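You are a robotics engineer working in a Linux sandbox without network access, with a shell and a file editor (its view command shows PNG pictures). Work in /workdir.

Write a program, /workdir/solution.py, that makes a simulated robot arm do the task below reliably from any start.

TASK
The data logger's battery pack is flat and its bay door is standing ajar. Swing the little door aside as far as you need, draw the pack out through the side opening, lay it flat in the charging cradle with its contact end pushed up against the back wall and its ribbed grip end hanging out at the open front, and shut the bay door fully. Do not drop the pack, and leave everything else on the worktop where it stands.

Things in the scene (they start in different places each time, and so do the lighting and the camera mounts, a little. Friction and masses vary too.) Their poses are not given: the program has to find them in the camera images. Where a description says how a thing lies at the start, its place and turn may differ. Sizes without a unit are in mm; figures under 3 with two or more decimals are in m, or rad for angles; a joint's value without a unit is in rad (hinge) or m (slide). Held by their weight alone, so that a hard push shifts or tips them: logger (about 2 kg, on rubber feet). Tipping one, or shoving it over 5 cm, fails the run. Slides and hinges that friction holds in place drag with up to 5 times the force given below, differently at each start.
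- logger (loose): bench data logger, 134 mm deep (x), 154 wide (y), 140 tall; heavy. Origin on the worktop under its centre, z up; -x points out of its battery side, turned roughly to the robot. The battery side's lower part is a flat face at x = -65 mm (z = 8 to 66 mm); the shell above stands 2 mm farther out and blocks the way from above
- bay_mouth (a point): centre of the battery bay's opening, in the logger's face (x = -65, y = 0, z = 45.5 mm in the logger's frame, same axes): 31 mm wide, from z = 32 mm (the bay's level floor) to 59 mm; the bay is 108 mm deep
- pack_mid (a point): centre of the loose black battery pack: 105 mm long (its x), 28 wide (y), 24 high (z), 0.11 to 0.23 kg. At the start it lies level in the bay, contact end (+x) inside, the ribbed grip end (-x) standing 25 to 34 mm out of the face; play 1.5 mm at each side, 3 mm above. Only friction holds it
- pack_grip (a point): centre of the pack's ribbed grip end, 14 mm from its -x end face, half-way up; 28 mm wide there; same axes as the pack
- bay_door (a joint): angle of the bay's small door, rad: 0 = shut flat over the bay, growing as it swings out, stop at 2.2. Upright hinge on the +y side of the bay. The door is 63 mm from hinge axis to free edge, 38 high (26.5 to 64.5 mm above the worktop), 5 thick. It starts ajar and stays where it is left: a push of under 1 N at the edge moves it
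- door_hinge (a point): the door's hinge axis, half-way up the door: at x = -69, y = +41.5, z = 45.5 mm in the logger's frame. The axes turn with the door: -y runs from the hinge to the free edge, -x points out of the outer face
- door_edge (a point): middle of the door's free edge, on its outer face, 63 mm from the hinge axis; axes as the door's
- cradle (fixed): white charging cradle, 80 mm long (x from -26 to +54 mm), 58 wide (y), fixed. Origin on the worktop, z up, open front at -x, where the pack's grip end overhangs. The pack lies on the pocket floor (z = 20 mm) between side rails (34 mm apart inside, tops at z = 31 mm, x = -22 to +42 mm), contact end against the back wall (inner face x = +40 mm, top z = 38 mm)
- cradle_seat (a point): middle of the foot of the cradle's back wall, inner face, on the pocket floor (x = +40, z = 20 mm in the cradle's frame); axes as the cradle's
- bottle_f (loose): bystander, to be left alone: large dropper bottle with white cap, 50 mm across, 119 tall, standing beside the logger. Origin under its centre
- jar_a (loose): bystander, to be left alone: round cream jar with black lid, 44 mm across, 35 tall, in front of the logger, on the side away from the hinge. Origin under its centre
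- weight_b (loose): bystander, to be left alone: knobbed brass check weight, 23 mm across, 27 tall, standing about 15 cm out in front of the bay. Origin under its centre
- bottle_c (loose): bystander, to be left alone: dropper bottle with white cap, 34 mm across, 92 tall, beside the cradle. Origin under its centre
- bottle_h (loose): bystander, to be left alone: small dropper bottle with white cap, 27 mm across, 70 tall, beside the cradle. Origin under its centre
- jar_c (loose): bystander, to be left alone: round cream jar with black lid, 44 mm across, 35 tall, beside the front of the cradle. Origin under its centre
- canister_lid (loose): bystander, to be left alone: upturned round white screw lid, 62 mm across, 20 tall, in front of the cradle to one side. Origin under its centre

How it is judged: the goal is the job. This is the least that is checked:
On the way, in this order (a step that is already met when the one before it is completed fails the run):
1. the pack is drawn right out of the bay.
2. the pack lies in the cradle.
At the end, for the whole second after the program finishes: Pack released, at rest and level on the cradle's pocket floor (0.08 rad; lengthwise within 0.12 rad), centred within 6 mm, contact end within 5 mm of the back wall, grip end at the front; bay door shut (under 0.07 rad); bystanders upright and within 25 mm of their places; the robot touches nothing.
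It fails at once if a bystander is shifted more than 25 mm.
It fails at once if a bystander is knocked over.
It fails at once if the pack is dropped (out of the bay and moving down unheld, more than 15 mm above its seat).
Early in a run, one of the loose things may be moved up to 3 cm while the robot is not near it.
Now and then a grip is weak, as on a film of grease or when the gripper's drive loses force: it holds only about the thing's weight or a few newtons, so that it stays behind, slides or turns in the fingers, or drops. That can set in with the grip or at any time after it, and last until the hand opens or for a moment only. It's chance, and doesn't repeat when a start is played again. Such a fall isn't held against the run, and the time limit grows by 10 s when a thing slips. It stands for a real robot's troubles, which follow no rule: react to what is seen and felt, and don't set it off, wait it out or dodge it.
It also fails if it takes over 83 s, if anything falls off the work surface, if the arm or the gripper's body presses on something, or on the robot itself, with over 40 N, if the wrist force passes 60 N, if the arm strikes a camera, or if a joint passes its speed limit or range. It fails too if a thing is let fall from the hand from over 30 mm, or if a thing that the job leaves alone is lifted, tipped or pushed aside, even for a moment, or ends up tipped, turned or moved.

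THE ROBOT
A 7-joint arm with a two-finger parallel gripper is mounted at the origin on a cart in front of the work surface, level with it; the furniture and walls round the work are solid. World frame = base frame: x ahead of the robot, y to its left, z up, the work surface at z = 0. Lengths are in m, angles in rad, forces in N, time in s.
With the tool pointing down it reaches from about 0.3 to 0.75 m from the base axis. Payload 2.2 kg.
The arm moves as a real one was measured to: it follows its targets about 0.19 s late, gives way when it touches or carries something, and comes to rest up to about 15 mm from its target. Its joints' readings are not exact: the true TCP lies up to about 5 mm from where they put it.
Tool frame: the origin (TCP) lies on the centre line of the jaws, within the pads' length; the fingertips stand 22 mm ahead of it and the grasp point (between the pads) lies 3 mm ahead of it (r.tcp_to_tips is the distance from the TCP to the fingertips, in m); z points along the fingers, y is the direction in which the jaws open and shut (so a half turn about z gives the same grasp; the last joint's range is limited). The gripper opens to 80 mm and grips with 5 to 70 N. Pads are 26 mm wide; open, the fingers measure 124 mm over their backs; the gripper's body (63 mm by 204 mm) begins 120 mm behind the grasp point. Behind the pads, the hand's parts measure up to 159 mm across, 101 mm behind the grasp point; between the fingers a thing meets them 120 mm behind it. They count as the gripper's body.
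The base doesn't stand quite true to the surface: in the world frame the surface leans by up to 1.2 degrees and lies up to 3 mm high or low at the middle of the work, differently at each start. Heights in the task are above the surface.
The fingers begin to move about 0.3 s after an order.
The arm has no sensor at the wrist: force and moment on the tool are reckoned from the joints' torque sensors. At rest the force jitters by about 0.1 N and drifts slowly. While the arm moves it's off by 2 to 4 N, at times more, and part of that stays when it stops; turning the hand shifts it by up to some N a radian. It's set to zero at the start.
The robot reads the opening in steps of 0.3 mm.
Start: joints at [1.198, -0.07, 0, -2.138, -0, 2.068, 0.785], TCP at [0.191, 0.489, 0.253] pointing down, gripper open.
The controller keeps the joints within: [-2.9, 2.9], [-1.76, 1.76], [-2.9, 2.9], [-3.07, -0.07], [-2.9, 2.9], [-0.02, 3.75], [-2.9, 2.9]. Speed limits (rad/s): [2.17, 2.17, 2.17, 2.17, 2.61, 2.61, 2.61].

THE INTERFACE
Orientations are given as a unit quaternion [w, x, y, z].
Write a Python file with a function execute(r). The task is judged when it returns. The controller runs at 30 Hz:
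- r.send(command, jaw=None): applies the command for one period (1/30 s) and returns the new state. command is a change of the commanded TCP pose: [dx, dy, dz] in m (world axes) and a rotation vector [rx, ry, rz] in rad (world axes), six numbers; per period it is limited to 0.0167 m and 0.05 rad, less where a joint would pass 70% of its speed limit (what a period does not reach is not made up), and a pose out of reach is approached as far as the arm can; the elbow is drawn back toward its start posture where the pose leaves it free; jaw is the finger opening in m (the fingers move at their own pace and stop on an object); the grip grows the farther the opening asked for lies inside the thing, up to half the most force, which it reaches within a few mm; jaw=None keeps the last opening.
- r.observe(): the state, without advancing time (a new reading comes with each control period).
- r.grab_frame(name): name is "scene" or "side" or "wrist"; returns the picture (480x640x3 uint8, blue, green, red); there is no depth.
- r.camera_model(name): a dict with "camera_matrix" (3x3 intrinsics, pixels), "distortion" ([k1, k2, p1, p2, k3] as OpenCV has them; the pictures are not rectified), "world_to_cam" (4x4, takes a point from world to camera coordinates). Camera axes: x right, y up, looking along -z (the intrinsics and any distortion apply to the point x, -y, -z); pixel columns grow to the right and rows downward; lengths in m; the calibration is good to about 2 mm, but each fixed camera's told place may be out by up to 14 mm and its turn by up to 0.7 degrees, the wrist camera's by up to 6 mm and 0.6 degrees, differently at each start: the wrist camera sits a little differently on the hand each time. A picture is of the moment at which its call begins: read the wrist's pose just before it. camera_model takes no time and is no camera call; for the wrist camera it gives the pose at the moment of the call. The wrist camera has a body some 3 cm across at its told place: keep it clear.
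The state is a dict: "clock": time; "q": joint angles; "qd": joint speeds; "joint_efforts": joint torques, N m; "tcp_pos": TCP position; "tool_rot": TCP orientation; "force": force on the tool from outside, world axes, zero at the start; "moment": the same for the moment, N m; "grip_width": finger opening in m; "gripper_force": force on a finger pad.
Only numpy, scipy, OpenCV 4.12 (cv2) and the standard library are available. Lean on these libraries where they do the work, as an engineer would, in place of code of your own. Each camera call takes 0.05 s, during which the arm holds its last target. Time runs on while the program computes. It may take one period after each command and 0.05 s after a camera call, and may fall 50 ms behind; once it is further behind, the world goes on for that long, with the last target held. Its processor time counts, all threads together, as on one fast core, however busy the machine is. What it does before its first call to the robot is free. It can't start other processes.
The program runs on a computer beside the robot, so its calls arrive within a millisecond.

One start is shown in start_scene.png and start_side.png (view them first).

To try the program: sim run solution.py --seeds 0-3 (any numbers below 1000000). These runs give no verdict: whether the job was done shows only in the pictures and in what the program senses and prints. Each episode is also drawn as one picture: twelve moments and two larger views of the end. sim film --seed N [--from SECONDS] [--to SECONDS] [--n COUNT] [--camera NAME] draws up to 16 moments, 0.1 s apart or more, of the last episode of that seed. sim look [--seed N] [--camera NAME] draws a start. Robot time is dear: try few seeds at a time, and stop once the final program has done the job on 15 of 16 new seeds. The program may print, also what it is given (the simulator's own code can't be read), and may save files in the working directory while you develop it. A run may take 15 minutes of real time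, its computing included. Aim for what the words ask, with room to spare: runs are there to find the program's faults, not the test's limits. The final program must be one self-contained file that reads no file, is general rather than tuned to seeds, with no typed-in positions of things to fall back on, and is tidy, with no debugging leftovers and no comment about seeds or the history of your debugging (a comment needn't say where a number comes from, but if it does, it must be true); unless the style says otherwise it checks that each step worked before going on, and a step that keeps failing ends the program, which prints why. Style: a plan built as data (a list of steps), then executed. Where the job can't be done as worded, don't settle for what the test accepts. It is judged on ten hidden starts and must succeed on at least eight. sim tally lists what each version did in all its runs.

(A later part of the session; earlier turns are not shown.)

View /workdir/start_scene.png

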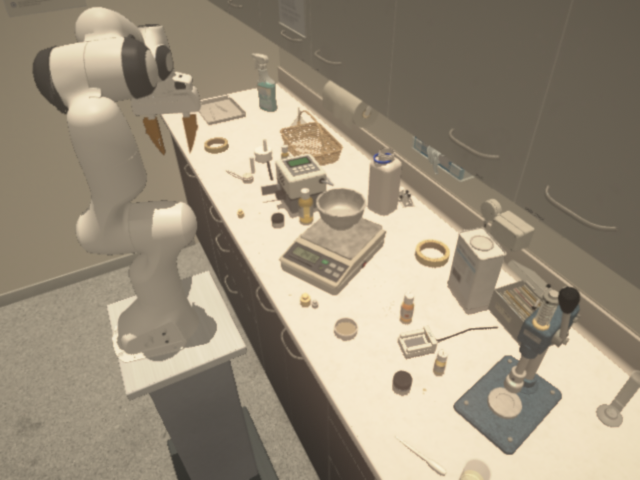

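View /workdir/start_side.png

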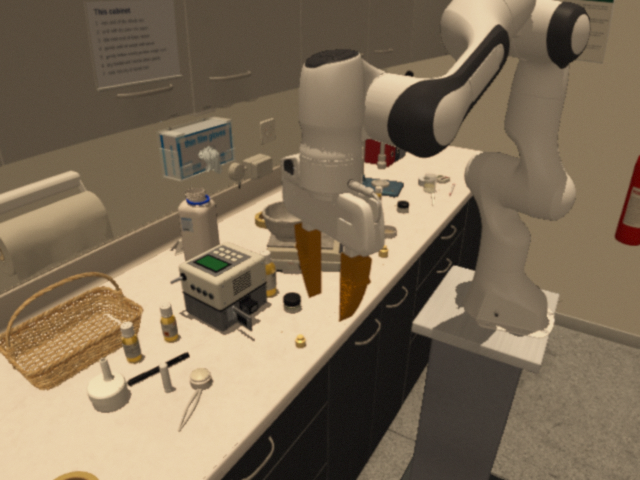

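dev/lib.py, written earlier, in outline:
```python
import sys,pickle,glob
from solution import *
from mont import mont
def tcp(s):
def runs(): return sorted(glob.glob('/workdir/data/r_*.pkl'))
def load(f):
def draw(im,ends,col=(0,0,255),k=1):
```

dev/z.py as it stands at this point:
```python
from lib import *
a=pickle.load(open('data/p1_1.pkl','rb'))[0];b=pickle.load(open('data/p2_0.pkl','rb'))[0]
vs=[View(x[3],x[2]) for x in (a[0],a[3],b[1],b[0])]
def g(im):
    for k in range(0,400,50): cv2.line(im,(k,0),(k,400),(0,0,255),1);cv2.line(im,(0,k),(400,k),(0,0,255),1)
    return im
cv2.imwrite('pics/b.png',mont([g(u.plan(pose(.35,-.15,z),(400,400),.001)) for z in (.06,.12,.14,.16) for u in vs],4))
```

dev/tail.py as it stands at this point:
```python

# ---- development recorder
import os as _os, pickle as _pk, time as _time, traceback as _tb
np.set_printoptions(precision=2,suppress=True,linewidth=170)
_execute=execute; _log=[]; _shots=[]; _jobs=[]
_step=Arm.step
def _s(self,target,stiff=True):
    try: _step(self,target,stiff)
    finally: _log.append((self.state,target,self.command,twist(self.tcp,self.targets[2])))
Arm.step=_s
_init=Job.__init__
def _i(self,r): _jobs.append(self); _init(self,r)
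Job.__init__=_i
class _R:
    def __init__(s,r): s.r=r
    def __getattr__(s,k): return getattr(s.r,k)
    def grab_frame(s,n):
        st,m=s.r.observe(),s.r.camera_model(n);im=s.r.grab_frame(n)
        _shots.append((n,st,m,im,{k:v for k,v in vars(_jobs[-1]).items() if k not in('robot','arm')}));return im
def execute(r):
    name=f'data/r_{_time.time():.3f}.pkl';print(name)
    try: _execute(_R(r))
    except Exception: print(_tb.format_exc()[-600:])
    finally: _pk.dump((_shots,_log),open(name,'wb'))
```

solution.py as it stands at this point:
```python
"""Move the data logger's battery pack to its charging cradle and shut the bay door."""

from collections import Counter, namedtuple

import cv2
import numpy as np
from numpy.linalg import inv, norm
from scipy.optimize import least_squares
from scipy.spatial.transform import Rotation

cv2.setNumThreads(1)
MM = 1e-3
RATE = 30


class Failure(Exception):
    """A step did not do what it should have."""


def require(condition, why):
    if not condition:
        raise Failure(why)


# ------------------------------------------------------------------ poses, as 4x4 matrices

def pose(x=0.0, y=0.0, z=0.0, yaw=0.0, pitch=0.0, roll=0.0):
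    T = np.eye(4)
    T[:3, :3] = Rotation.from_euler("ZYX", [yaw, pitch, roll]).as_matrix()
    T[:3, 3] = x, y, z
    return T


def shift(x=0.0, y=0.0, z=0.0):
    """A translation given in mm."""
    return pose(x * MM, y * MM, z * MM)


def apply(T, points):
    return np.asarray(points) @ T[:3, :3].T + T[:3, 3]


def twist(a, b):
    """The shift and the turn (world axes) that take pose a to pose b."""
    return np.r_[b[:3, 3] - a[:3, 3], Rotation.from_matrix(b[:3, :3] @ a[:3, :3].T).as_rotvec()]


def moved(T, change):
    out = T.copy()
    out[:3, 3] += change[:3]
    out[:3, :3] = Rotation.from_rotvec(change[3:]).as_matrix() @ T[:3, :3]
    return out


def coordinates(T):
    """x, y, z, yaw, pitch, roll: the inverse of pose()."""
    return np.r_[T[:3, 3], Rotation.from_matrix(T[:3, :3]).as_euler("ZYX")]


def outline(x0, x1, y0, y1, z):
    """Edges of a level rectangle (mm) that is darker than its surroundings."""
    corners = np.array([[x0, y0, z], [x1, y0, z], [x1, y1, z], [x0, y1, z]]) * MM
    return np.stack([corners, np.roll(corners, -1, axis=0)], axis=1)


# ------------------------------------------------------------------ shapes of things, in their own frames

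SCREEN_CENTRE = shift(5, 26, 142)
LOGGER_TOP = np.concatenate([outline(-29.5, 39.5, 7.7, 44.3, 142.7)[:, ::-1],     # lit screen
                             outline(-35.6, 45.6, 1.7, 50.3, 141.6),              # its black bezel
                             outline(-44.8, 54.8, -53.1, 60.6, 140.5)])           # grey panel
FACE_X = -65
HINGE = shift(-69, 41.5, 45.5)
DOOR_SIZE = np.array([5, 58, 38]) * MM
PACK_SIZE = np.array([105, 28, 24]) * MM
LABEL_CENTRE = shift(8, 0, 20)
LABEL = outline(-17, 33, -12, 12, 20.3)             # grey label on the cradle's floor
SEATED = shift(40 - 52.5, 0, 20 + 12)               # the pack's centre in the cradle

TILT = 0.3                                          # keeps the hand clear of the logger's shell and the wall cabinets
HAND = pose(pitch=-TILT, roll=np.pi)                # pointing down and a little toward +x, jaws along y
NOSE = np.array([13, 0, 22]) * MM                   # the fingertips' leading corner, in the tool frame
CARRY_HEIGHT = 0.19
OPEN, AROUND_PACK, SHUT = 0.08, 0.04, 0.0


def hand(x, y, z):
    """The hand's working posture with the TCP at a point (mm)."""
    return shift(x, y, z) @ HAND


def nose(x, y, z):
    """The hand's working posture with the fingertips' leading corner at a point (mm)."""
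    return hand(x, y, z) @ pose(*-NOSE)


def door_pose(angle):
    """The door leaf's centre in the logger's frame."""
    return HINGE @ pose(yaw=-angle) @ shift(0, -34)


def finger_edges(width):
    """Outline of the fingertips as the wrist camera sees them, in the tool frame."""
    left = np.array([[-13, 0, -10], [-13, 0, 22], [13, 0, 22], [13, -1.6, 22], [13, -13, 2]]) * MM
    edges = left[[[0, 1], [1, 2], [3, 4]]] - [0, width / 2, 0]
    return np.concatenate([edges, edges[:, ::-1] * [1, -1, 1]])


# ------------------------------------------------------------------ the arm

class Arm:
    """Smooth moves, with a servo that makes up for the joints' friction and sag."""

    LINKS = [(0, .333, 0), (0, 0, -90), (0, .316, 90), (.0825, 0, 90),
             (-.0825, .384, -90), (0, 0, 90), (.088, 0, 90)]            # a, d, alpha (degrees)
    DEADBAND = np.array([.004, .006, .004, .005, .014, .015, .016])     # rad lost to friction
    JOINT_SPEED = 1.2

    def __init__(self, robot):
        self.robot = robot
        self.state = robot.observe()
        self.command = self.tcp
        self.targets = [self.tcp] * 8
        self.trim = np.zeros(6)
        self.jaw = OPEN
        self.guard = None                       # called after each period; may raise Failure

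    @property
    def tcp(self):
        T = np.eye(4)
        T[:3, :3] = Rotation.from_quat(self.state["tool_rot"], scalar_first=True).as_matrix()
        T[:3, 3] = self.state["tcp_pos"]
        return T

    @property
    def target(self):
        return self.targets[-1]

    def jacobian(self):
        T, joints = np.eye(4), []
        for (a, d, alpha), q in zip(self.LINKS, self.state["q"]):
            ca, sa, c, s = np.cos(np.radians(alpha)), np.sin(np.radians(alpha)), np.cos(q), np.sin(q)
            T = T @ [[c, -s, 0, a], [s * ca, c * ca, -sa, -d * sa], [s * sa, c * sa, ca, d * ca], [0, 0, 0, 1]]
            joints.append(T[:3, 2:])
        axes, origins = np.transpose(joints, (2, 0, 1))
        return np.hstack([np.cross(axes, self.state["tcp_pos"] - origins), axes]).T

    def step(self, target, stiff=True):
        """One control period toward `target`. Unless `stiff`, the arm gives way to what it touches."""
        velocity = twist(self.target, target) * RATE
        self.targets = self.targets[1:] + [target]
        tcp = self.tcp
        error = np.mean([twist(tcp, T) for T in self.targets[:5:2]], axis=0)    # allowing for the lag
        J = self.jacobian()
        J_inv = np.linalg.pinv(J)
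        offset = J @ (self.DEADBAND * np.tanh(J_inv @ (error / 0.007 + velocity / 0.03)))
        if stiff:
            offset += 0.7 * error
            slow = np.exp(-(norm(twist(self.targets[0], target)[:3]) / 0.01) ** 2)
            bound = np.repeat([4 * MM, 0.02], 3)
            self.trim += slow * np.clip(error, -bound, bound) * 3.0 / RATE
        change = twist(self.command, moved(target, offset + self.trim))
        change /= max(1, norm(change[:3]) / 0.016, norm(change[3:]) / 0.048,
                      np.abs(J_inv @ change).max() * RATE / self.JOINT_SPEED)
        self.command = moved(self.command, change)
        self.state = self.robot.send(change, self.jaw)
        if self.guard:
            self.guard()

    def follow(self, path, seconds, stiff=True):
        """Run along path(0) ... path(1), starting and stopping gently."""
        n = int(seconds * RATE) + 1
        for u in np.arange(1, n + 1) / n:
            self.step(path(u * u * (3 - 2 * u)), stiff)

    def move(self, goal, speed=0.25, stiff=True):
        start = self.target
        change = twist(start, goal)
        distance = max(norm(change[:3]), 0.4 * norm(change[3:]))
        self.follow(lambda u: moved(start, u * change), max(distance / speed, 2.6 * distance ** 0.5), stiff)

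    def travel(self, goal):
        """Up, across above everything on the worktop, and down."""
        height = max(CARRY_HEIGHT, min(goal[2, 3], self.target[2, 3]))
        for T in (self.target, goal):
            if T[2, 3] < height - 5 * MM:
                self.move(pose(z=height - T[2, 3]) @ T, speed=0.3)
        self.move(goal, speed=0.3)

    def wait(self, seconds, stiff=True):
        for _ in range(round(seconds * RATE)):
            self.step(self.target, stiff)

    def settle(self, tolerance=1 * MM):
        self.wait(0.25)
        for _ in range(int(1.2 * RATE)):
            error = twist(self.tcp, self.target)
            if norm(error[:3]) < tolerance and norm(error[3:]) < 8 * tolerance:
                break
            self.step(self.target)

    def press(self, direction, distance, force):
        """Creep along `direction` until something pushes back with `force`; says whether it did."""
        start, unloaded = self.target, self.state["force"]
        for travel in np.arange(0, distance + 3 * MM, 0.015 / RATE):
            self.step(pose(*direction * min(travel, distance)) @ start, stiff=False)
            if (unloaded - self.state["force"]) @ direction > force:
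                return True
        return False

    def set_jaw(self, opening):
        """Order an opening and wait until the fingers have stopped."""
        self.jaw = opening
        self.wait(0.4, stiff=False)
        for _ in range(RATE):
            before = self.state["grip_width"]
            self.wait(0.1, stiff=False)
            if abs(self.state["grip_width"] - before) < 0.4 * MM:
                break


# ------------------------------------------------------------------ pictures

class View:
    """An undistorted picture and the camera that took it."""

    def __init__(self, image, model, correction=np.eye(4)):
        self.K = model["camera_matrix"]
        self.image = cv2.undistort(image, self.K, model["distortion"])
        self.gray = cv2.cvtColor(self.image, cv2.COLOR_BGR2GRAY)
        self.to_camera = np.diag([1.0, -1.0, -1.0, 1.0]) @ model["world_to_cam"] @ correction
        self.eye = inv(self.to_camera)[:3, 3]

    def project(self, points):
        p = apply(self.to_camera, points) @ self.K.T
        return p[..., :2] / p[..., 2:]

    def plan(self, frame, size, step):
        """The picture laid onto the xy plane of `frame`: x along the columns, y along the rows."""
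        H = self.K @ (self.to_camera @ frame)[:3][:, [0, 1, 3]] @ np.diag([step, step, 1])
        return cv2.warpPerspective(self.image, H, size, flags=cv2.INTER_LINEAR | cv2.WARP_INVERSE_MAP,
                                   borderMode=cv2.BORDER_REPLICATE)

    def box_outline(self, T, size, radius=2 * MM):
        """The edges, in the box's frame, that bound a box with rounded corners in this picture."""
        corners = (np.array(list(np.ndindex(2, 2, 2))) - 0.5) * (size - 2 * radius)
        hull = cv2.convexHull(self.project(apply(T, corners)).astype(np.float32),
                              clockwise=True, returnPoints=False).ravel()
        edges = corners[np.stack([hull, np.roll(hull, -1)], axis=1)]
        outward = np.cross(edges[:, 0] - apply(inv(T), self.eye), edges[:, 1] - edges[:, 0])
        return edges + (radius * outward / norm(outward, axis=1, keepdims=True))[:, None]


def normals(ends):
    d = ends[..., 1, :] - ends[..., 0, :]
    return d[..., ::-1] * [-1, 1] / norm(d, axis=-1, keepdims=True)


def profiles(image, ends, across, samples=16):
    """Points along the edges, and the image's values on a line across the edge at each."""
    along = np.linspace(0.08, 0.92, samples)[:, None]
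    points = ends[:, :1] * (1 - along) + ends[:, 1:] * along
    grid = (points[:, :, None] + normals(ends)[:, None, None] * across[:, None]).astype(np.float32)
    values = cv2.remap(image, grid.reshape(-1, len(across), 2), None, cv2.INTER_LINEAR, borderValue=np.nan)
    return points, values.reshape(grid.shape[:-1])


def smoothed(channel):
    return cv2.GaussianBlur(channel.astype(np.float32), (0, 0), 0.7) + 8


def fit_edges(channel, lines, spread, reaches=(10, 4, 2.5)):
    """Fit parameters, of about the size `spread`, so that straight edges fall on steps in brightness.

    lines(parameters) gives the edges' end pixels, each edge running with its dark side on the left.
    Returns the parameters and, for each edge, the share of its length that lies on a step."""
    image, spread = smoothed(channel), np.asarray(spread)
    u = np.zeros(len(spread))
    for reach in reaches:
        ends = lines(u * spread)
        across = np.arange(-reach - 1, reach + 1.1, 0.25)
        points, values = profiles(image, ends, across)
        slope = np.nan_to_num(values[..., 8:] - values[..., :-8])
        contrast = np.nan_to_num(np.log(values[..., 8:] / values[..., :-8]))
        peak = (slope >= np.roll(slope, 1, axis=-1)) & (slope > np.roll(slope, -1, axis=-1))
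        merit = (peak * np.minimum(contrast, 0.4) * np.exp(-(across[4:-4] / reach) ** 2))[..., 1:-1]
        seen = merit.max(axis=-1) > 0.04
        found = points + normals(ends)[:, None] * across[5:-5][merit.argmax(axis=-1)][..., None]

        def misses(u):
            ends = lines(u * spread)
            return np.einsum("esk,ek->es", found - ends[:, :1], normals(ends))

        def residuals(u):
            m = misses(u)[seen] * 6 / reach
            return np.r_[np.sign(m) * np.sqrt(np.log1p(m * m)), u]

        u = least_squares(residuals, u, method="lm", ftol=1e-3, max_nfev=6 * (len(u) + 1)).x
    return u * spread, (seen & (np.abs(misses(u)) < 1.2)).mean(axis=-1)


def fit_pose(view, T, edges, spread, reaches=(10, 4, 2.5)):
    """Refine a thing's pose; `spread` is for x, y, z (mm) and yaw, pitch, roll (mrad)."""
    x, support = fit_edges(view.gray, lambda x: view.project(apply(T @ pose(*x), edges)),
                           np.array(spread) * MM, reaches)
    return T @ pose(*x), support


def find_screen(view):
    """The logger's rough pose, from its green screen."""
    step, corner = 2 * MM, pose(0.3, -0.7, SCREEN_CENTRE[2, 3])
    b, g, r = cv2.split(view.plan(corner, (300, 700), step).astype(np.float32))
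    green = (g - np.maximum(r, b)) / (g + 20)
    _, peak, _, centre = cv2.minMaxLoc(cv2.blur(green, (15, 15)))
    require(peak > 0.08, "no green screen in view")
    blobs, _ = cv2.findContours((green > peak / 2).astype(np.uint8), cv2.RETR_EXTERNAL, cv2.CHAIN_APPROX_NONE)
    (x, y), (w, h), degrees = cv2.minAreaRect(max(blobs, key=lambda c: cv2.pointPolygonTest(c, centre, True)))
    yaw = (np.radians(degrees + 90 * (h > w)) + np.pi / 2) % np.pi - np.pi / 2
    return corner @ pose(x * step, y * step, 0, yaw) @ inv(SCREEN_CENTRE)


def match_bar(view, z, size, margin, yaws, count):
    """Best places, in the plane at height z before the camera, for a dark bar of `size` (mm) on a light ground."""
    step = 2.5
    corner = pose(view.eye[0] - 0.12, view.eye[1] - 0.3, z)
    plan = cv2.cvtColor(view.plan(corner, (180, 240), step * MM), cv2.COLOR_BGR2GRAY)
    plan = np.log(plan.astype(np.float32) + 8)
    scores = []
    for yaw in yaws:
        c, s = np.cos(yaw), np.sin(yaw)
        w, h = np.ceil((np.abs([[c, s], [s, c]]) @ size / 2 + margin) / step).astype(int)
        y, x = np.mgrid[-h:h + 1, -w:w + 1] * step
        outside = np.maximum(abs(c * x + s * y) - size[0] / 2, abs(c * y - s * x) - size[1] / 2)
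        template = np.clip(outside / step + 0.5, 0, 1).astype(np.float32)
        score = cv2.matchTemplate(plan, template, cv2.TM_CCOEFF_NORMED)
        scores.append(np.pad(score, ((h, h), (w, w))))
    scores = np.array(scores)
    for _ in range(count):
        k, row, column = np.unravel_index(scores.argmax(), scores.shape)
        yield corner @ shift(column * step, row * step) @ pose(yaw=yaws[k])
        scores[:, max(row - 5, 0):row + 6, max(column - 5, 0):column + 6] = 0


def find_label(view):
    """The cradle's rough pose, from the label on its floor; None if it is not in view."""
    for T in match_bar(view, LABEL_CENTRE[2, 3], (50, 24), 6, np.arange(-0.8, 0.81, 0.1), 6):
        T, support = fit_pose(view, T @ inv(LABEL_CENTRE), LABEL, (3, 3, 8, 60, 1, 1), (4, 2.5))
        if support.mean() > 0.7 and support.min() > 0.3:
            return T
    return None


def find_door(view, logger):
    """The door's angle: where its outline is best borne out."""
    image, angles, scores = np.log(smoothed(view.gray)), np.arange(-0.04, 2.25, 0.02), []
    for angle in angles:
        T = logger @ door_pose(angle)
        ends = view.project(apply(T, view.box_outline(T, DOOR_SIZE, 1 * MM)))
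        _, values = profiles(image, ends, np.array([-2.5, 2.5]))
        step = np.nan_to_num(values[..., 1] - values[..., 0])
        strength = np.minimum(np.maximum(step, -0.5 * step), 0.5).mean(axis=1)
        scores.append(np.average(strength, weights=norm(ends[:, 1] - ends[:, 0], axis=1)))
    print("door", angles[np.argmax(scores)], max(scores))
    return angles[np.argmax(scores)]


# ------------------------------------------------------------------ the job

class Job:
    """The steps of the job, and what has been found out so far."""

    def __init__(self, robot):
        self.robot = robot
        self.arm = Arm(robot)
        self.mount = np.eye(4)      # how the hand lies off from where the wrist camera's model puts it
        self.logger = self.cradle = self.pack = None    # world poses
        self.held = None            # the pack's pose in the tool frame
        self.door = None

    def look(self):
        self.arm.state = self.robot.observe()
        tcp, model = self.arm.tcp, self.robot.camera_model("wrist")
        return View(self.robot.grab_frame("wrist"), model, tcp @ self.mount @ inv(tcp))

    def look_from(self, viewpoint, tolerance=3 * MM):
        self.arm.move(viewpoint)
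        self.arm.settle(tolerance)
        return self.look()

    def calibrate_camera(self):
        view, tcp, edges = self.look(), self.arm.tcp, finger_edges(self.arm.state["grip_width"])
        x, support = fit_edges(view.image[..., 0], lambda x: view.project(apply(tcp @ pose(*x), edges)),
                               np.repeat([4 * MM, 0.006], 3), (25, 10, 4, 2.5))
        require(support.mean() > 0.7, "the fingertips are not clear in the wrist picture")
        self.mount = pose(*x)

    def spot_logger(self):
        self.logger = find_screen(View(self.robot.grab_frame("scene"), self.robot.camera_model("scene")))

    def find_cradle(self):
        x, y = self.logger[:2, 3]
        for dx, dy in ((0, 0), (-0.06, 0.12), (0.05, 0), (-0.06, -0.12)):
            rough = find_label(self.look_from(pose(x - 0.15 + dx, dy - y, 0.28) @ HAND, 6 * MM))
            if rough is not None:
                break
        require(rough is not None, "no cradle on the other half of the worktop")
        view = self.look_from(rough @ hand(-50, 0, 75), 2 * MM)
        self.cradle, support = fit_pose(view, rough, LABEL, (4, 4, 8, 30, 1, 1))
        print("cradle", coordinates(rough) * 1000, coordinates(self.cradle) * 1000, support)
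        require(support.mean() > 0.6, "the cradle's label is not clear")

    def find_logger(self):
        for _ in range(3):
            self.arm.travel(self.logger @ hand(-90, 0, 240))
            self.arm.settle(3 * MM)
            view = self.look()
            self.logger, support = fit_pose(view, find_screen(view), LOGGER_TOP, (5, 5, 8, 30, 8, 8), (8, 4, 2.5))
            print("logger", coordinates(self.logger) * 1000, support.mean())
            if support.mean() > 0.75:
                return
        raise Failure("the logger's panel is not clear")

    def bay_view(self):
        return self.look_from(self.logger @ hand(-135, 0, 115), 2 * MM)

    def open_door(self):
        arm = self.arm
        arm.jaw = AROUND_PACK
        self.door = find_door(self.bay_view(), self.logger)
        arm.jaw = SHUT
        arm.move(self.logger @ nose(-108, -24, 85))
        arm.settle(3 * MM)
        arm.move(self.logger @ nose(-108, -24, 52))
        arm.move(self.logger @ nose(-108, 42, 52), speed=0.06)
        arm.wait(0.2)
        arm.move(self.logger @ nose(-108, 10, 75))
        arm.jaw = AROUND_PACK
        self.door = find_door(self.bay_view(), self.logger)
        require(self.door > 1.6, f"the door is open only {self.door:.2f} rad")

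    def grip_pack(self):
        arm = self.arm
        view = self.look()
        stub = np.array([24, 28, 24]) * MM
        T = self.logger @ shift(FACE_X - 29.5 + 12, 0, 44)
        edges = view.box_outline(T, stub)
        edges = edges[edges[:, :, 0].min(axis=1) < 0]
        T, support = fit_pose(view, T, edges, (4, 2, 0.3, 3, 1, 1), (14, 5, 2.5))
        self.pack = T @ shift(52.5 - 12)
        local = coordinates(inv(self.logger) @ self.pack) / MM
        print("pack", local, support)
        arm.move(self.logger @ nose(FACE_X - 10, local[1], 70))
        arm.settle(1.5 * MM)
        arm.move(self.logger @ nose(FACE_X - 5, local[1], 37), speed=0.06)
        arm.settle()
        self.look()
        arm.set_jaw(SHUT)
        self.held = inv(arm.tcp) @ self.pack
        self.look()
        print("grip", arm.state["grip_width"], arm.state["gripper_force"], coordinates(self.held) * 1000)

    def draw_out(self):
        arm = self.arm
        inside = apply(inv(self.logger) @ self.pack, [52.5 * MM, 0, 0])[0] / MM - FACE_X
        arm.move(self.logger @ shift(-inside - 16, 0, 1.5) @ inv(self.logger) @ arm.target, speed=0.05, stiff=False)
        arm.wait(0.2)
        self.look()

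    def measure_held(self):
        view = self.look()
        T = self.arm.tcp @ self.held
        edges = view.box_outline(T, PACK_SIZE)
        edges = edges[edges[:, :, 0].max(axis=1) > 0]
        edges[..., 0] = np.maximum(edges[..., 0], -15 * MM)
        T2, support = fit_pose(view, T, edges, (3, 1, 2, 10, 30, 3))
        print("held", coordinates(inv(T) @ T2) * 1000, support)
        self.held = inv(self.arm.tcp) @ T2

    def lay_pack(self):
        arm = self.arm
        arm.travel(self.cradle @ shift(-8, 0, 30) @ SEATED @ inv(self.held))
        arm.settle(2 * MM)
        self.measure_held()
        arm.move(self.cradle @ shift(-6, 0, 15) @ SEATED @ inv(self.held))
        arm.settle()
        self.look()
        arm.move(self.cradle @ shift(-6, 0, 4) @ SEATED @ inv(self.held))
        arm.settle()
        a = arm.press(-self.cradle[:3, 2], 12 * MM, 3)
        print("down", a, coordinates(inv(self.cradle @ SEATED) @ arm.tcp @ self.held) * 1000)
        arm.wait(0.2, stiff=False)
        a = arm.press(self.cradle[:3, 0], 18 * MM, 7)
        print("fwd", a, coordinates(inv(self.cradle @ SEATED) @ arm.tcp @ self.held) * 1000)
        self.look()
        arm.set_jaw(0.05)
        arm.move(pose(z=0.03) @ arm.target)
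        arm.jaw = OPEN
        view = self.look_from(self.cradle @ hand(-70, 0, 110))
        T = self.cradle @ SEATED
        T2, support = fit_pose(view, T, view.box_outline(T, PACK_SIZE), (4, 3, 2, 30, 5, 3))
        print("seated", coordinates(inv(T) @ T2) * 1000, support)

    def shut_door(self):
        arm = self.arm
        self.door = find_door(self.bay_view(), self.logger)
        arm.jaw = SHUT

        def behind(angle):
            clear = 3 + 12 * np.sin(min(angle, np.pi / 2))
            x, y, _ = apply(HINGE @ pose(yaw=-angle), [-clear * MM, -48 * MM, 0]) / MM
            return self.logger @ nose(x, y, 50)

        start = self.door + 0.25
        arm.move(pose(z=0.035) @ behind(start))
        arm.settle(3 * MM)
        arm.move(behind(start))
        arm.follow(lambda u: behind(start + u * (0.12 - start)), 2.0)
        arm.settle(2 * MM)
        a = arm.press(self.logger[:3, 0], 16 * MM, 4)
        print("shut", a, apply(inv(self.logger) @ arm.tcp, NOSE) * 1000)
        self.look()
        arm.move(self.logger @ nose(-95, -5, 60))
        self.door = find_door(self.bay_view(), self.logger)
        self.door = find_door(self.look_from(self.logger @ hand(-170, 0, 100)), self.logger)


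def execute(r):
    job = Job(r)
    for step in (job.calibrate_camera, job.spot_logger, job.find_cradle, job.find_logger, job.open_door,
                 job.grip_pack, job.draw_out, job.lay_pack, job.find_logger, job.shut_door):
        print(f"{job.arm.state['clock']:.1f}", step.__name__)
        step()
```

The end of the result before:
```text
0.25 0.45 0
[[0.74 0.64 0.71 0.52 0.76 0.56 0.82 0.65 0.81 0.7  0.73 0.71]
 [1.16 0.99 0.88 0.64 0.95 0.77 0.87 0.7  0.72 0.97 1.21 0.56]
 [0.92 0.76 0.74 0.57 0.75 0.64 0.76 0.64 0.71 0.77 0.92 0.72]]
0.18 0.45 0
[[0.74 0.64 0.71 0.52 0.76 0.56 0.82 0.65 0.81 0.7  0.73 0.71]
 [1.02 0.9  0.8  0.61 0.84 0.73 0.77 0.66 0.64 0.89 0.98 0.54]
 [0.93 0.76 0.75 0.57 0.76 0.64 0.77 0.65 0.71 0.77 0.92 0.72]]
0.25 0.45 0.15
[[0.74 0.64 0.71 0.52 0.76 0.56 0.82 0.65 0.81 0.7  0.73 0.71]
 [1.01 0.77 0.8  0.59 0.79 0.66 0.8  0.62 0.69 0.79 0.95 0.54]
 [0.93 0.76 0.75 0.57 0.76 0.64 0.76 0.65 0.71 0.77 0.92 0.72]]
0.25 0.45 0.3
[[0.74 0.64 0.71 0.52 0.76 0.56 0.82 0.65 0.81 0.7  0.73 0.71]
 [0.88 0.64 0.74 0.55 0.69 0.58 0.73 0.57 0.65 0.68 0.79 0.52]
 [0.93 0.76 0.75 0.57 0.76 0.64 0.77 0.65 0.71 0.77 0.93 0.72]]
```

```bash
cd /workdir; python3 - <<'E'
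s=open('solution.py').read()
def between(a,b,new):
    global s
    i=s.index(a);j=s.index(b,i) if b else len(s);s=s[:i]+new+s[j:]
s=s.replace('''def require(''','''class PackLost(Failure):
    """The pack is not in the hand, and has to be found and gripped again."""


def require(''',1)
s=s.replace('''PACK_SIZE = np.array([105, 28, 24]) * MM
''','''PACK_SIZE = np.array([105, 28, 24]) * MM
PACK_LABEL = (-17, 33.3, -11.1, 11.1, 12.2)         # white label on the pack's top
PACK_TOE = np.array([52.5, 0, -12]) * MM            # lower edge of the contact end
''')
between('NOSE = ','def hand(','''NOSE = np.array([13, 0, 22]) * MM                   # the fingertips' leading corner, in the tool frame
HEEL = np.array([-13, 0, 22]) * MM                  # their trailing corner, the lower one
PINCH = np.array([0, 0, 11]) * MM                   # the middle of where the pads meet the pack
CARRY_HEIGHT = 0.21
CROSSING_X = 0.45                                   # nearer to the base than this, the elbow swings out sideways
OPEN, AROUND_PACK, SHUT = 0.08, 0.04, 0.0


''')
between('    def __init__(self, robot):\n        self.robot = robot\n        self.state','    @property','''    def __init__(self, robot):
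        self.robot = robot
        self.state = robot.observe()
        self.target = self.command = self.expected = self.tcp
        self.velocity = np.zeros(6)             # of the expected pose, which trails the target as the arm does
        self.slack = np.zeros(7)                # side of its friction band that each joint is pushed to, -1 to 1
        self.trim = np.zeros(6)
        self.jaw = OPEN
        self.guard = None                       # called after each period; may raise Failure

''')
between('    @property\n    def target','    def jacobian','')
between('    def step(','    def set_jaw','''    def step(self, target, stiff=True):
        """One control period toward `target`. Unless `stiff`, the arm gives way to what it touches."""
        advance = twist(self.target, target)
        self.velocity += (twist(self.expected, self.target) - 0.14 * self.velocity) / 0.011 / RATE
        self.expected = moved(self.expected, self.velocity / RATE)
        self.target = target
        error = twist(self.tcp, self.expected)
        J = self.jacobian()
        J_inv = np.linalg.pinv(J)
        self.slack = np.clip(self.slack + J_inv @ (500 * advance + 30 * error), -1, 1)
        if stiff:
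            slow = np.exp(-(norm(self.velocity[:3]) / 0.05) ** 2)
            bound = np.repeat([4 * MM, 0.02], 3)
            self.trim += 2.0 * slow * np.clip(error, -bound, bound) / RATE
        change = twist(self.command, moved(target, J @ (self.DEADBAND * self.slack) + 0.6 * error + self.trim))
        change /= max(1, norm(change[:3]) / 0.016, norm(change[3:]) / 0.048,
                      np.abs(J_inv @ change).max() * RATE / self.JOINT_SPEED)
        self.command = moved(self.command, change)
        self.state = self.robot.send(change, self.jaw)
        if self.guard:
            self.guard()

    def follow(self, path, seconds, stiff=True):
        """Run along path(0) ... path(1), starting and stopping gently."""
        n = int(seconds * RATE) + 1
        for u in np.arange(1, n + 1) / n:
            self.step(path(u * u * (3 - 2 * u)), stiff)

    def move(self, goal, speed=0.25, stiff=True):
        """Move straight, turning the way that the last joint allows; long moves curve round the base."""
        flip = pose(roll=np.pi)
        ends = np.array([coordinates(T @ flip) for T in (self.target, goal)])
        lowest_yaw = np.arctan2(ends[:, 1], ends[:, 0]) - 2.2
        ends[:, 3] = (ends[:, 3] - lowest_yaw) % (2 * np.pi) + lowest_yaw
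        start, change = ends[0], ends[1] - ends[0]
        bow = CROSSING_X - ends[:, 0].mean() if abs(change[1]) > 0.35 else 0
        distance = max(norm(change[:3]), 0.35 * norm(change[3:]))
        self.follow(lambda u: pose(4 * u * (1 - u) * bow) @ pose(*start + u * change) @ flip,
                    max(distance / speed, 3.6 * distance ** 0.5), stiff)

    def travel(self, goal):
        """Up, across above everything on the worktop, and down."""
        for T in (self.target, goal):
            if T[2, 3] < CARRY_HEIGHT - 5 * MM:
                self.move(pose(z=CARRY_HEIGHT - T[2, 3]) @ T)
        self.move(goal)

    def wait(self, seconds, stiff=True):
        for _ in range(round(seconds * RATE)):
            self.step(self.target, stiff)

    def settle(self, tolerance=1 * MM):
        """Wait, but not for long, until the hand rests at its target."""
        calm = 0
        for _ in range(int(1.5 * RATE)):
            self.step(self.target)
            error = twist(self.tcp, self.target)
            calm = calm + 1 if norm(error[:3]) < tolerance and norm(error[3:]) < 8 * tolerance else 0
            if calm > 4:
                break

    def press(self, direction, distance, force):
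        """Creep along `direction` until something stops the hand, then ease off; says whether it was stopped."""
        start, unloaded = self.target, self.state["force"]
        for travel in np.arange(0, distance + 4 * MM, 0.015 / RATE):
            self.step(pose(*direction * min(travel, distance)) @ start, stiff=False)
            behind = twist(self.tcp, self.expected)[:3] @ direction
            if (unloaded - self.state["force"]) @ direction > force and behind > 1 * MM:
                self.target = pose(*direction * (twist(self.target, self.tcp)[:3] @ direction)) @ self.target
                self.wait(0.2, stiff=False)
                return True
        return False

''')
between('def match_bar','def find_label','''def match_bar(view, z, size, yaws, count, inlay=None):
    """Likeliest places, in the plane at height z, for a dark bar of `size` (mm) on a lighter ground.

    `inlay` is a light rectangle on the bar (x0, x1, y0, y1)."""
    step, margin = 2.5, 6
    corner = pose(view.eye[0] - 0.15, view.eye[1] - 0.3, z)
    plan = cv2.cvtColor(view.plan(corner, (180, 240), step * MM), cv2.COLOR_BGR2GRAY)
    plan = np.log(plan.astype(np.float32) + 8)
    scores = []
    for yaw in yaws:
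        c, s = np.cos(yaw), np.sin(yaw)
        w, h = np.ceil((np.abs([[c, s], [s, c]]) @ size / 2 + margin) / step).astype(int)
        rows, columns = np.mgrid[-h:h + 1, -w:w + 1] * step
        x, y = c * columns + s * rows, c * rows - s * columns
        light = np.maximum(abs(x) - size[0] / 2, abs(y) - size[1] / 2)
        if inlay:
            light = np.maximum(light, np.min([x - inlay[0], inlay[1] - x, y - inlay[2], inlay[3] - y], axis=0))
        template = np.clip(light / step + 0.5, 0, 1).astype(np.float32)
        scores.append(np.pad(cv2.matchTemplate(plan, template, cv2.TM_CCOEFF_NORMED), ((h, h), (w, w))))
    scores = np.array(scores)
    for _ in range(count):
        k, row, column = np.unravel_index(scores.argmax(), scores.shape)
        yield corner @ shift(column * step, row * step) @ pose(yaw=yaws[k])
        scores[:, max(row - 5, 0):row + 6, max(column - 5, 0):column + 6] = 0


''')
s=s.replace("(50, 24), 6, np.arange","(50, 24), np.arange")
between('def find_door',None,'''def find_door(view, logger):
    """The angle of the door standing out from the logger; None if it does not stand out."""
    image, angles, scores = np.log(smoothed(view.gray)), np.arange(0.4, 2.25, 0.02), []
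    for angle in angles:
        T = logger @ door_pose(angle)
        ends = view.project(apply(T, view.box_outline(T, DOOR_SIZE, 1 * MM)))
        _, values = profiles(image, ends, np.array([-2.5, 2.5]))
        step = np.nan_to_num(values[..., 1] - values[..., 0])
        strength = np.minimum(np.maximum(step, -0.5 * step), 0.5).mean(axis=1)
        scores.append(np.average(strength, weights=norm(ends[:, 1] - ends[:, 0], axis=1)))
    print("door", angles[np.argmax(scores)], max(scores))  #DBG
    return angles[np.argmax(scores)] if max(scores) > 0.2 else None


def pack_edges(view, T, length=105):
    """The edges of the pack's outline and of its label, over `length` mm from the grip end."""
    end, centre = (length - 52.5) * MM, shift((length - 105) / 2)
    body = apply(centre, view.box_outline(T @ centre, np.r_[length * MM, PACK_SIZE[1:]]))
    label = outline(*PACK_LABEL)[:, ::-1]
    if length < 45 or apply(inv(T), view.eye)[2] < 40 * MM:
        label = label[:0]
    if length < 105:
        body, label = (edges[edges[..., 0].min(axis=1) < end - 3 * MM] for edges in (body, label))
        label[..., 0] = np.minimum(label[..., 0], end)
    return body, label


def likeliest_pack(view, candidates):
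    """Of (pose, length in sight) pairs, the one that covers the most black and the least else."""
    small = cv2.resize(view.gray, None, fx=0.25, fy=0.25, interpolation=cv2.INTER_AREA)
    bright = np.percentile(small[:70], 80)
    black = np.clip((0.38 * bright - small) / (0.1 * bright), -1, 1)
    hsv = cv2.cvtColor(cv2.resize(view.image, small.shape[::-1], interpolation=cv2.INTER_AREA), cv2.COLOR_BGR2HSV)
    black[hsv[..., 1] > 150] = -0.1                 # the fingers may hide it

    def score(candidate):
        mask = np.zeros(small.shape, np.float32)
        for edges, sign in zip(pack_edges(view, *candidate), (1, -1)):
            if len(edges):
                points = (view.project(apply(candidate[0], edges)).reshape(-1, 2) - 1.5) * 4
                cv2.fillConvexPoly(mask, cv2.convexHull(points.astype(np.int32)), sign, shift=4)
        return (mask * black).sum()

    return max(candidates, key=score)


def fit_pack(view, T, spread, length=105, reaches=(12, 5, 2.5)):
    """The pack's pose, refined, and the share of its edges that the picture bears out."""
    for reach in (reaches[:1], reaches[1:]):
        edges = np.concatenate(pack_edges(view, T, length))
        T, support = fit_pose(view, T, edges, spread, reach)
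    return T, np.average(support, weights=norm(edges[:, 1] - edges[:, 0], axis=1))


def find_pack_in_bay(view, logger):
    """The pack's pose if it sticks out of the bay, or None. Past its balance, it sags by the bay's play."""
    def sticking_out(length):
        sag = 3 / (105 - length) if length > 52.5 else 0
        return logger @ shift(FACE_X, 0, 32) @ pose(pitch=-sag) @ shift(52.5 - length, 0, 12), length - 3

    T, length = likeliest_pack(view, [sticking_out(length) for length in range(20, 97, 2)])
    T, support = fit_pack(view, T, (3, 2, 0.5, 4, 20 if length > 50 else 1, 1), length)
    print("stub", coordinates(inv(logger) @ T) * 1000, length, support)  #DBG
    return T if support > 0.55 else None


def find_fallen_pack(view):
    """The pose of the pack lying free, or None."""
    fits = [fit_pack(view, T @ shift(z=-12), (5, 5, 15, 80, 100, 50), reaches=(8, 4, 2.5))
            for z in (0.024, 0.055, 0.1)
            for T in match_bar(view, z, (105, 28), np.arange(-np.pi, np.pi, 0.13), 1, PACK_LABEL[:4])]
    T, support = max(fits, key=lambda fit: fit[1])
    print("fallen", coordinates(T) * 1000, support)  #DBG
    return T if support > 0.6 else None


def find_held_pack(view, tcp, held):
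    """The pack's pose in the tool frame, having been at `held`; it may have slid or turned between the pads."""
    spread = (3, 1, 2, 12, 40, 4)
    T, support = fit_pack(view, tcp @ held, spread)
    if support < 0.75:
        pinch = tcp @ pose(*PINCH)
        start = inv(pinch) @ tcp @ held
        slides = [start @ shift(x, 0, z) for x in range(-6, 20, 6) for z in (-10, -4, 2)]
        turns = [pinch @ pose(pitch=-turn) for turn in np.arange(-1.0, 1.9, 0.08)]
        T, _ = likeliest_pack(view, [(turn @ slide, 105) for turn in turns for slide in slides])
        T, support = fit_pack(view, T, (4, 1, 4, 12, 80, 4))
    print("held", coordinates(inv(tcp @ held) @ T) * 1000, support)  #DBG
    return inv(tcp) @ T


# ------------------------------------------------------------------ the steps

class Job:
    """The steps of the job, and what has been found out so far."""

    def __init__(self, robot):
        self.robot = robot
        self.arm = Arm(robot)
        self.mount = np.eye(4)      # how the hand lies off from where the wrist camera's model puts it
        self.logger = self.cradle = self.pack = None    # world poses
        self.held = None            # the pack's pose in the tool frame, while it is gripped
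        self.door = None            # the door's angle

    def look(self):
        self.arm.state = self.robot.observe()
        tcp, model = self.arm.tcp, self.robot.camera_model("wrist")
        return View(self.robot.grab_frame("wrist"), model, tcp @ self.mount @ inv(tcp))

    def look_from(self, viewpoint, tolerance=4 * MM):
        self.arm.move(viewpoint)
        self.arm.settle(tolerance)
        return self.look()

    def look_at_bay(self):
        return self.look_from(self.logger @ hand(-145, 0, 120))

    def calibrate_camera(self):
        view, tcp, edges = self.look(), self.arm.tcp, finger_edges(self.arm.state["grip_width"])
        x, support = fit_edges(view.image[..., 0], lambda x: view.project(apply(tcp @ pose(*x), edges)),
                               np.repeat([4 * MM, 0.006], 3), (25, 10, 4, 2.5))
        require(support.mean() > 0.7, "the fingertips are not clear in the wrist picture")
        self.mount = pose(*x)

    def spot_logger(self):
        self.logger = find_screen(View(self.robot.grab_frame("scene"), self.robot.camera_model("scene")))

    def find_cradle(self):
        """Search the half of the worktop that the logger is not on."""
        x, y = self.logger[:2, 3]
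        for dx, dy in ((0, 0), (-0.06, 0.1), (0.05, 0), (-0.06, -0.1)):
            self.cradle = find_label(self.look_from(pose(x - 0.15 + dx, dy - y, 0.28) @ HAND, 8 * MM))
            if self.cradle is not None:
                print("cradle", coordinates(self.cradle) * 1000)  #DBG
                return
        raise Failure("no cradle in sight")

    def find_logger(self):
        self.arm.travel(self.logger @ hand(-90, 0, 240))
        self.arm.settle(4 * MM)
        view = self.look()
        self.logger, support = fit_pose(view, find_screen(view), LOGGER_TOP, (5, 5, 8, 30, 8, 8), (8, 4, 2.5))
        print("logger", coordinates(self.logger) * 1000, support.mean())  #DBG
        require(support.mean() > 0.75, "the logger's panel is not clear")

    def open_door(self):
        """Sweep the shut fingers past the pack's end, against the door's inner face."""
        arm = self.arm
        arm.jaw = SHUT
        arm.move(self.logger @ nose(-109, -24, 88))
        arm.settle(4 * MM)
        arm.move(self.logger @ nose(-109, -24, 53))
        arm.move(self.logger @ nose(-109, 38, 53), speed=0.05)
        arm.wait(0.3)
        arm.move(self.logger @ nose(-112, 18, 70))
        arm.jaw = OPEN
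        self.door = find_door(self.look_at_bay(), self.logger)
        require(self.door is not None and self.door > 1.56, "the door is not open far enough")

    def find_pack(self):
        self.arm.jaw = OPEN
        if self.pack is None or norm(self.pack[:2, 3] - self.logger[:2, 3]) < 0.15:
            in_bay = find_pack_in_bay(self.look_at_bay(), self.logger)
            if in_bay is not None:
                self.pack = in_bay
                return
        require(self.pack is not None, "no pack in the bay")
        x, y = self.pack[:2, 3]
        for dx, dy in ((0, 0), (-0.1, 0), (0, -0.15), (0, 0.15), (0.08, 0)):
            self.arm.travel(pose(np.clip(x - 0.1 + dx, 0.28, 0.52), y + dy, 0.24) @ HAND)
            self.arm.settle(8 * MM)
            rough = find_fallen_pack(self.look())
            if rough is not None:
                break
        require(rough is not None, "the pack is nowhere in sight")
        x, y, z, yaw, _, _ = coordinates(rough)
        self.arm.travel(pose(x, y, z, yaw) @ hand(-50, 0, 125))
        self.arm.settle(4 * MM)
        self.pack, support = fit_pack(self.look(), rough, (5, 5, 10, 40, 60, 15))
        print("near", coordinates(self.pack) * 1000, support)  #DBG
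        require(support > 0.6, "the pack is not clear")

    def depth_in_bay(self):
        """How far the pack's contact end lies behind the logger's face, mm; None if it is not at the bay."""
        x, y, _ = apply(inv(self.logger) @ self.pack, PACK_TOE) / MM
        facing = self.pack[:3, 0] @ self.logger[:3, 0] > 0.9
        return x - FACE_X if facing and abs(y) < 20 and x > FACE_X - 10 else None

    def grip_pack(self):
        """Grip the ribbed end as far along as the logger's face and the cradle's front allow."""
        arm, depth = self.arm, self.depth_in_bay()
        in_bay = depth is not None and depth > 10
        grasp = self.pack @ (nose(min(47.5 - depth, -21), 0, -5.5) if in_bay else nose(-20, 0, -0.5))
        arm.jaw = AROUND_PACK
        arm.move(grasp @ shift(z=-36))
        arm.settle(1.5 * MM)
        arm.move(grasp, speed=0.04)
        arm.settle(1.5 * MM)
        arm.set_jaw(SHUT)
        self.held = inv(arm.tcp) @ self.pack
        self.held[1, 3] = 0
        print("grip", arm.state["grip_width"], arm.state["gripper_force"], coordinates(self.held) * 1000)  #DBG
        if not self.grip_is_firm():
            self.release("the grip is not firm")
        arm.guard = self.feel_pack

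    def grip_is_firm(self):
        return 23 * MM < self.arm.state["grip_width"] < 32 * MM and self.arm.state["gripper_force"] > 20

    def feel_pack(self):
        if self.arm.state["grip_width"] < 18 * MM:
            self.arm.guard = self.held = None
            raise PackLost("the pack has slipped out of the fingers")
        self.pack = self.arm.tcp @ self.held

    def see_pack(self):
        """Measure how the pack sits in the hand; says whether that has changed."""
        view, before = self.look(), self.held
        self.held = find_held_pack(view, self.arm.tcp, before)
        self.pack = self.arm.tcp @ self.held
        change = twist(before, self.held)
        return norm(change[:3]) > 6 * MM or norm(change[3:]) > 0.08

    def release(self, why=None):
        """Let go and rise clear of the pack; if there is a reason `why`, it is to be gripped anew."""
        self.arm.guard = self.held = None
        self.arm.set_jaw(AROUND_PACK)
        self.arm.move(pose(z=0.035) @ self.arm.target @ shift(z=-10))
        if why:
            raise PackLost(why)

    def pivot_flat(self, height):
        """Stand a drooping pack's toe on the surface at `height`, and swing it down flat about its toe."""
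        arm = self.arm
        _, _, _, yaw, droop, _ = coordinates(self.pack)
        toe, pinch = apply(self.pack, PACK_TOE), apply(arm.tcp, PINCH)
        start = pose(z=height - toe[2]) @ arm.tcp
        about_toe = pose(*toe, yaw)
        lowest = self.logger[2, 3] + 3 * MM if height < self.cradle[2, 3] + 15 * MM else -np.inf

        def path(u):
            T = pose(*apply(about_toe @ pose(pitch=-u * droop) @ inv(about_toe), pinch) - pinch) @ start
            return pose(z=max(lowest - apply(T, HEEL)[2], 0)) @ T

        arm.move(path(0), speed=0.05)
        arm.follow(path, 0.5 + 1.2 * abs(droop), stiff=False)
        arm.wait(0.3, stiff=False)

    def draw_out(self):
        """Pull the pack straight out. If the grip gives, put the pack down where it is to grip it again."""
        arm, slipped = self.arm, False
        for _ in range(3):
            depth = self.depth_in_bay()
            if depth is None:
                break
            rise = 1.2 if depth > 50 else 0
            for remaining in (50, -16):
                if depth > remaining + 8:
                    arm.move(self.logger @ shift(remaining - depth, 0, rise) @ inv(self.logger) @ arm.target, 0.06, False)
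                    arm.wait(0.15, stiff=False)
                    slipped |= not self.grip_is_firm()
                    if slipped and remaining > 0:
                        self.release("the grip has weakened")
                    depth, rise = remaining, 0
            slipped |= self.see_pack()
        require(self.depth_in_bay() is None, "the pack is still in the bay")
        if slipped:
            self.pivot_flat(self.logger[2, 3])
            self.release("the pack has slipped in the fingers")

    def level_hold(self):
        """The hand's pose, in the pack's frame, that lays the pack flat; None if that would tilt it too far."""
        tilt = -coordinates(inv(self.held) @ pose(roll=np.pi))[4]
        upright = inv(self.held)[2, 2] < 0
        return inv(self.held) if upright and 0 < tilt < 0.55 else None

    def carry_pack(self):
        """Bring the pack beside the cradle, where the cradle's label can be measured past it."""
        arm = self.arm
        beside = self.cradle @ hand(-70, -40, 112)
        if arm.target[2, 3] < CARRY_HEIGHT - 5 * MM:
            arm.move(pose(z=CARRY_HEIGHT - arm.target[2, 3]) @ arm.target)
        arm.move(pose(z=CARRY_HEIGHT - beside[2, 3]) @ beside, speed=0.22)
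        self.see_pack()
        hanging = arm.tcp[2, 3] - apply(self.pack, PACK_TOE)[2]
        view = self.look_from(pose(z=max(hanging - 25 * MM, 0)) @ beside, 2.5 * MM)
        cradle, support = fit_pose(view, self.cradle, LABEL, (5, 5, 6, 30, 1, 1), (14, 5, 2.5))
        print("cradle", coordinates(inv(self.cradle) @ cradle) * 1000, support)  #DBG
        if support.mean() < 0.6:
            cradle = find_label(view)
        require(cradle is not None, "the cradle's label is not clear")
        self.cradle = cradle

    def seat_offset(self):
        """The pack's pose relative to its seat: x, y, z in mm and yaw, pitch, roll in mrad."""
        return coordinates(inv(self.cradle @ SEATED) @ self.pack) / MM

    def lay_pack(self):
        """Lower the pack between the rails, slide it up to the back wall and let go."""
        arm, seat = self.arm, self.cradle @ SEATED
        self.see_pack()
        if self.level_hold() is not None:
            arm.move(seat @ shift(-7, 0, 22) @ self.level_hold())
            arm.settle(2 * MM)
            self.see_pack()
        if self.level_hold() is not None:
            arm.move(seat @ shift(-7, 0, 15) @ self.level_hold())
            arm.settle(1 * MM)
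            arm.move(seat @ shift(-7, 0, 3) @ self.level_hold(), speed=0.02)
            arm.wait(0.2)
        else:
            self.lay_toe_first()
        touched = arm.press(-self.cradle[:3, 2], 12 * MM, 3)
        self.see_pack()
        print("down", touched, self.seat_offset())  #DBG
        require(self.seat_offset()[2] < 6, "the pack is not down between the rails")
        touched = arm.press(self.cradle[:3, 0], (8 - self.seat_offset()[0]) * MM, 5)
        print("fwd", touched, self.seat_offset())  #DBG
        self.release()

    def lay_toe_first(self):
        """Lay down a pack that has turned in the fingers by more than the wrist can make up for."""
        arm = self.arm
        arm.move(self.cradle @ pose(-0.06, 0, 0.16, pitch=-0.2) @ HAND)
        arm.settle(3 * MM)
        self.see_pack()
        droop = coordinates(self.pack)[4]
        toe = apply(self.cradle, np.array([30 - 24 * np.sin(droop), 0, 42]) * MM)
        arm.move(pose(*toe - apply(self.pack, PACK_TOE)) @ arm.tcp)
        arm.settle(1 * MM)
        self.see_pack()
        self.pivot_flat(apply(self.cradle @ SEATED, PACK_TOE)[2])

    def check_seat(self):
        self.arm.jaw = OPEN
        view = self.look_from(self.cradle @ hand(-70, 0, 105), 2.5 * MM)
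        self.pack, support = fit_pack(view, self.pack, (4, 3, 3, 30, 15, 5))
        x, y, z, yaw, pitch, _ = offset = self.seat_offset()
        print("seated", offset, support)  #DBG
        if support < 0.6 or x < -3.5 or abs(y) > 5 or z > 5.5 or abs(yaw) > 90 or abs(pitch) > 60:
            raise PackLost(f"the pack is off its seat by {np.round(offset[:3])} mm")

    def shut_door(self):
        """Put the shut fingers down behind the door, follow it round its hinge and press it home."""
        arm = self.arm
        view = self.look_at_bay()
        self.door = find_door(view, self.logger) or 0.4
        arm.jaw = SHUT

        def behind(angle):
            clear = 3 + 8 * np.sin(min(angle, np.pi / 2))
            x, y, _ = apply(HINGE @ pose(yaw=-angle), [-clear * MM, -48 * MM, 0]) / MM
            return self.logger @ nose(x, y, 53)

        start = self.door + 0.3
        arm.move(pose(z=0.035) @ behind(start))
        arm.settle(3 * MM)
        arm.move(behind(start))
        arm.follow(lambda u: behind(start + u * (0.14 - start)), 2.2)
        arm.settle(2 * MM)
        touched = arm.press(self.logger[:3, 0], 16 * MM, 4)
        reached = apply(inv(self.logger) @ arm.tcp, NOSE)[0] / MM
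        print("shut", touched, reached)  #DBG
        arm.move(self.logger @ nose(-95, -5, 62))
        arm.jaw = OPEN
        self.door = find_door(self.look_at_bay(), self.logger)
        require(self.door is None and touched and reached > -75, "the door is not shut")


# ------------------------------------------------------------------ the plan

Step = namedtuple("Step", "name action go_back_to", defaults=[None])
PLAN = [
    Step("calibrate the wrist camera", Job.calibrate_camera),
    Step("spot the logger", Job.spot_logger),
    Step("find the cradle", Job.find_cradle),
    Step("measure the logger", Job.find_logger),
    Step("open the door", Job.open_door, go_back_to="measure the logger"),
    Step("find the pack", Job.find_pack),
    Step("grip the pack", Job.grip_pack),
    Step("draw the pack out", Job.draw_out),
    Step("carry the pack", Job.carry_pack),
    Step("lay the pack in the cradle", Job.lay_pack, go_back_to="carry the pack"),
    Step("check the pack's seat", Job.check_seat),
    Step("measure the logger again", Job.find_logger),
    Step("shut the door", Job.shut_door, go_back_to="measure the logger again"),
]
MOST_TRIES = 4


def execute(r):
    job, failures, names = Job(r), Counter(), [step.name for step in PLAN]
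    index = 0
    while index < len(PLAN):
        step = PLAN[index]
        print(f"{job.arm.state['clock']:5.1f} s  {step.name}")
        try:
            step.action(job)
            index += 1
        except Failure as failure:
            failures[step.name] += 1
            print(f"{job.arm.state['clock']:5.1f} s  failed: {failure}")
            if failures[step.name] == MOST_TRIES:
                print(f"Giving up: could not {step.name} in {MOST_TRIES} tries: {failure}.")
                return
            index = names.index("find the pack" if isinstance(failure, PackLost) else step.go_back_to or step.name)
    print("The pack is in the cradle and the door is shut.")
''')
open('solution.py','w').write(s)
E
sed -i 's/twist(self.tcp,self.targets\[2\])/twist(self.tcp,self.expected)/' dev/tail.py
sed -i "s/    finally: _pk.dump/    finally:\n        Q=np.array([l[0]['q'] for l in _log]);print('qmin',Q.min(0),'qmax',Q.max(0))\n        _pk.dump/" dev/tail.py
cat > dev/z.py <<'E'
from lib import *
import time
vs,log=load(0)
def T(f,*a):
    t=time.time();r=f(*a);print('   %.3f'%(time.time()-t));return r
L=vs[5].j['logger']
for i in (5,6,16,18): T(find_door,vs[i],L);T(find_pack_in_bay,vs[i],L)
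for i in (10,11):
  for d in (np.eye(4),pose(.005,0,0,0,.3)): T(find_held_pack,vs[i],vs[i].tcp,vs[10].j['held']@d)
T(find_fallen_pack,vs[14]);T(find_fallen_pack,vs[2])
E
python3 dev/z.py
```

```text
door 1.1200000000000006 0.26192538494883333
   0.022
stub [-41.48   1.07  44.61  -0.28   0.23   0.02] 25 0.9027122641509435
   0.023
door 1.8400000000000012 0.4083352441167987
   0.019
stub [-41.22   0.95  44.48  -1.21   0.2    0.04] 25 0.9150943396226415
   0.019
door 1.8400000000000012 0.38230195941405043
   0.021
stub [-105.82    0.98   34.71    0.46 -231.88   -0.11] 89 0.07476032448377583
   0.022
door 1.8400000000000012 0.4061689603707739
   0.023
stub [-105.36   -0.04   36.14   -1.47 -179.47    0.27] 87 0.10362052429667519
   0.023
held [ -0.25  -0.02   2.22 -13.17  -4.     0.88] 0.9360759493670886
   0.013
held [  -5.68   -0.03    0.58  -13.79 -303.72    3.92] 0.9360759493670886
   0.133
held [ -0.32   0.22   1.92 -13.38  -1.11   2.21] 0.9360759493670886
   0.012
held [  -5.64    0.21    0.26  -14.1  -301.06    5.34] 0.9360759493670886
   0.136
fallen [ 547.75 -273.24   33.88  135.89   -5.4    -4.42] 0.9840189873417721
   0.144
fallen [ 527.48 -383.9    92.81  372.93   52.49   55.35] 0.2506609195402299
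   0.139
```

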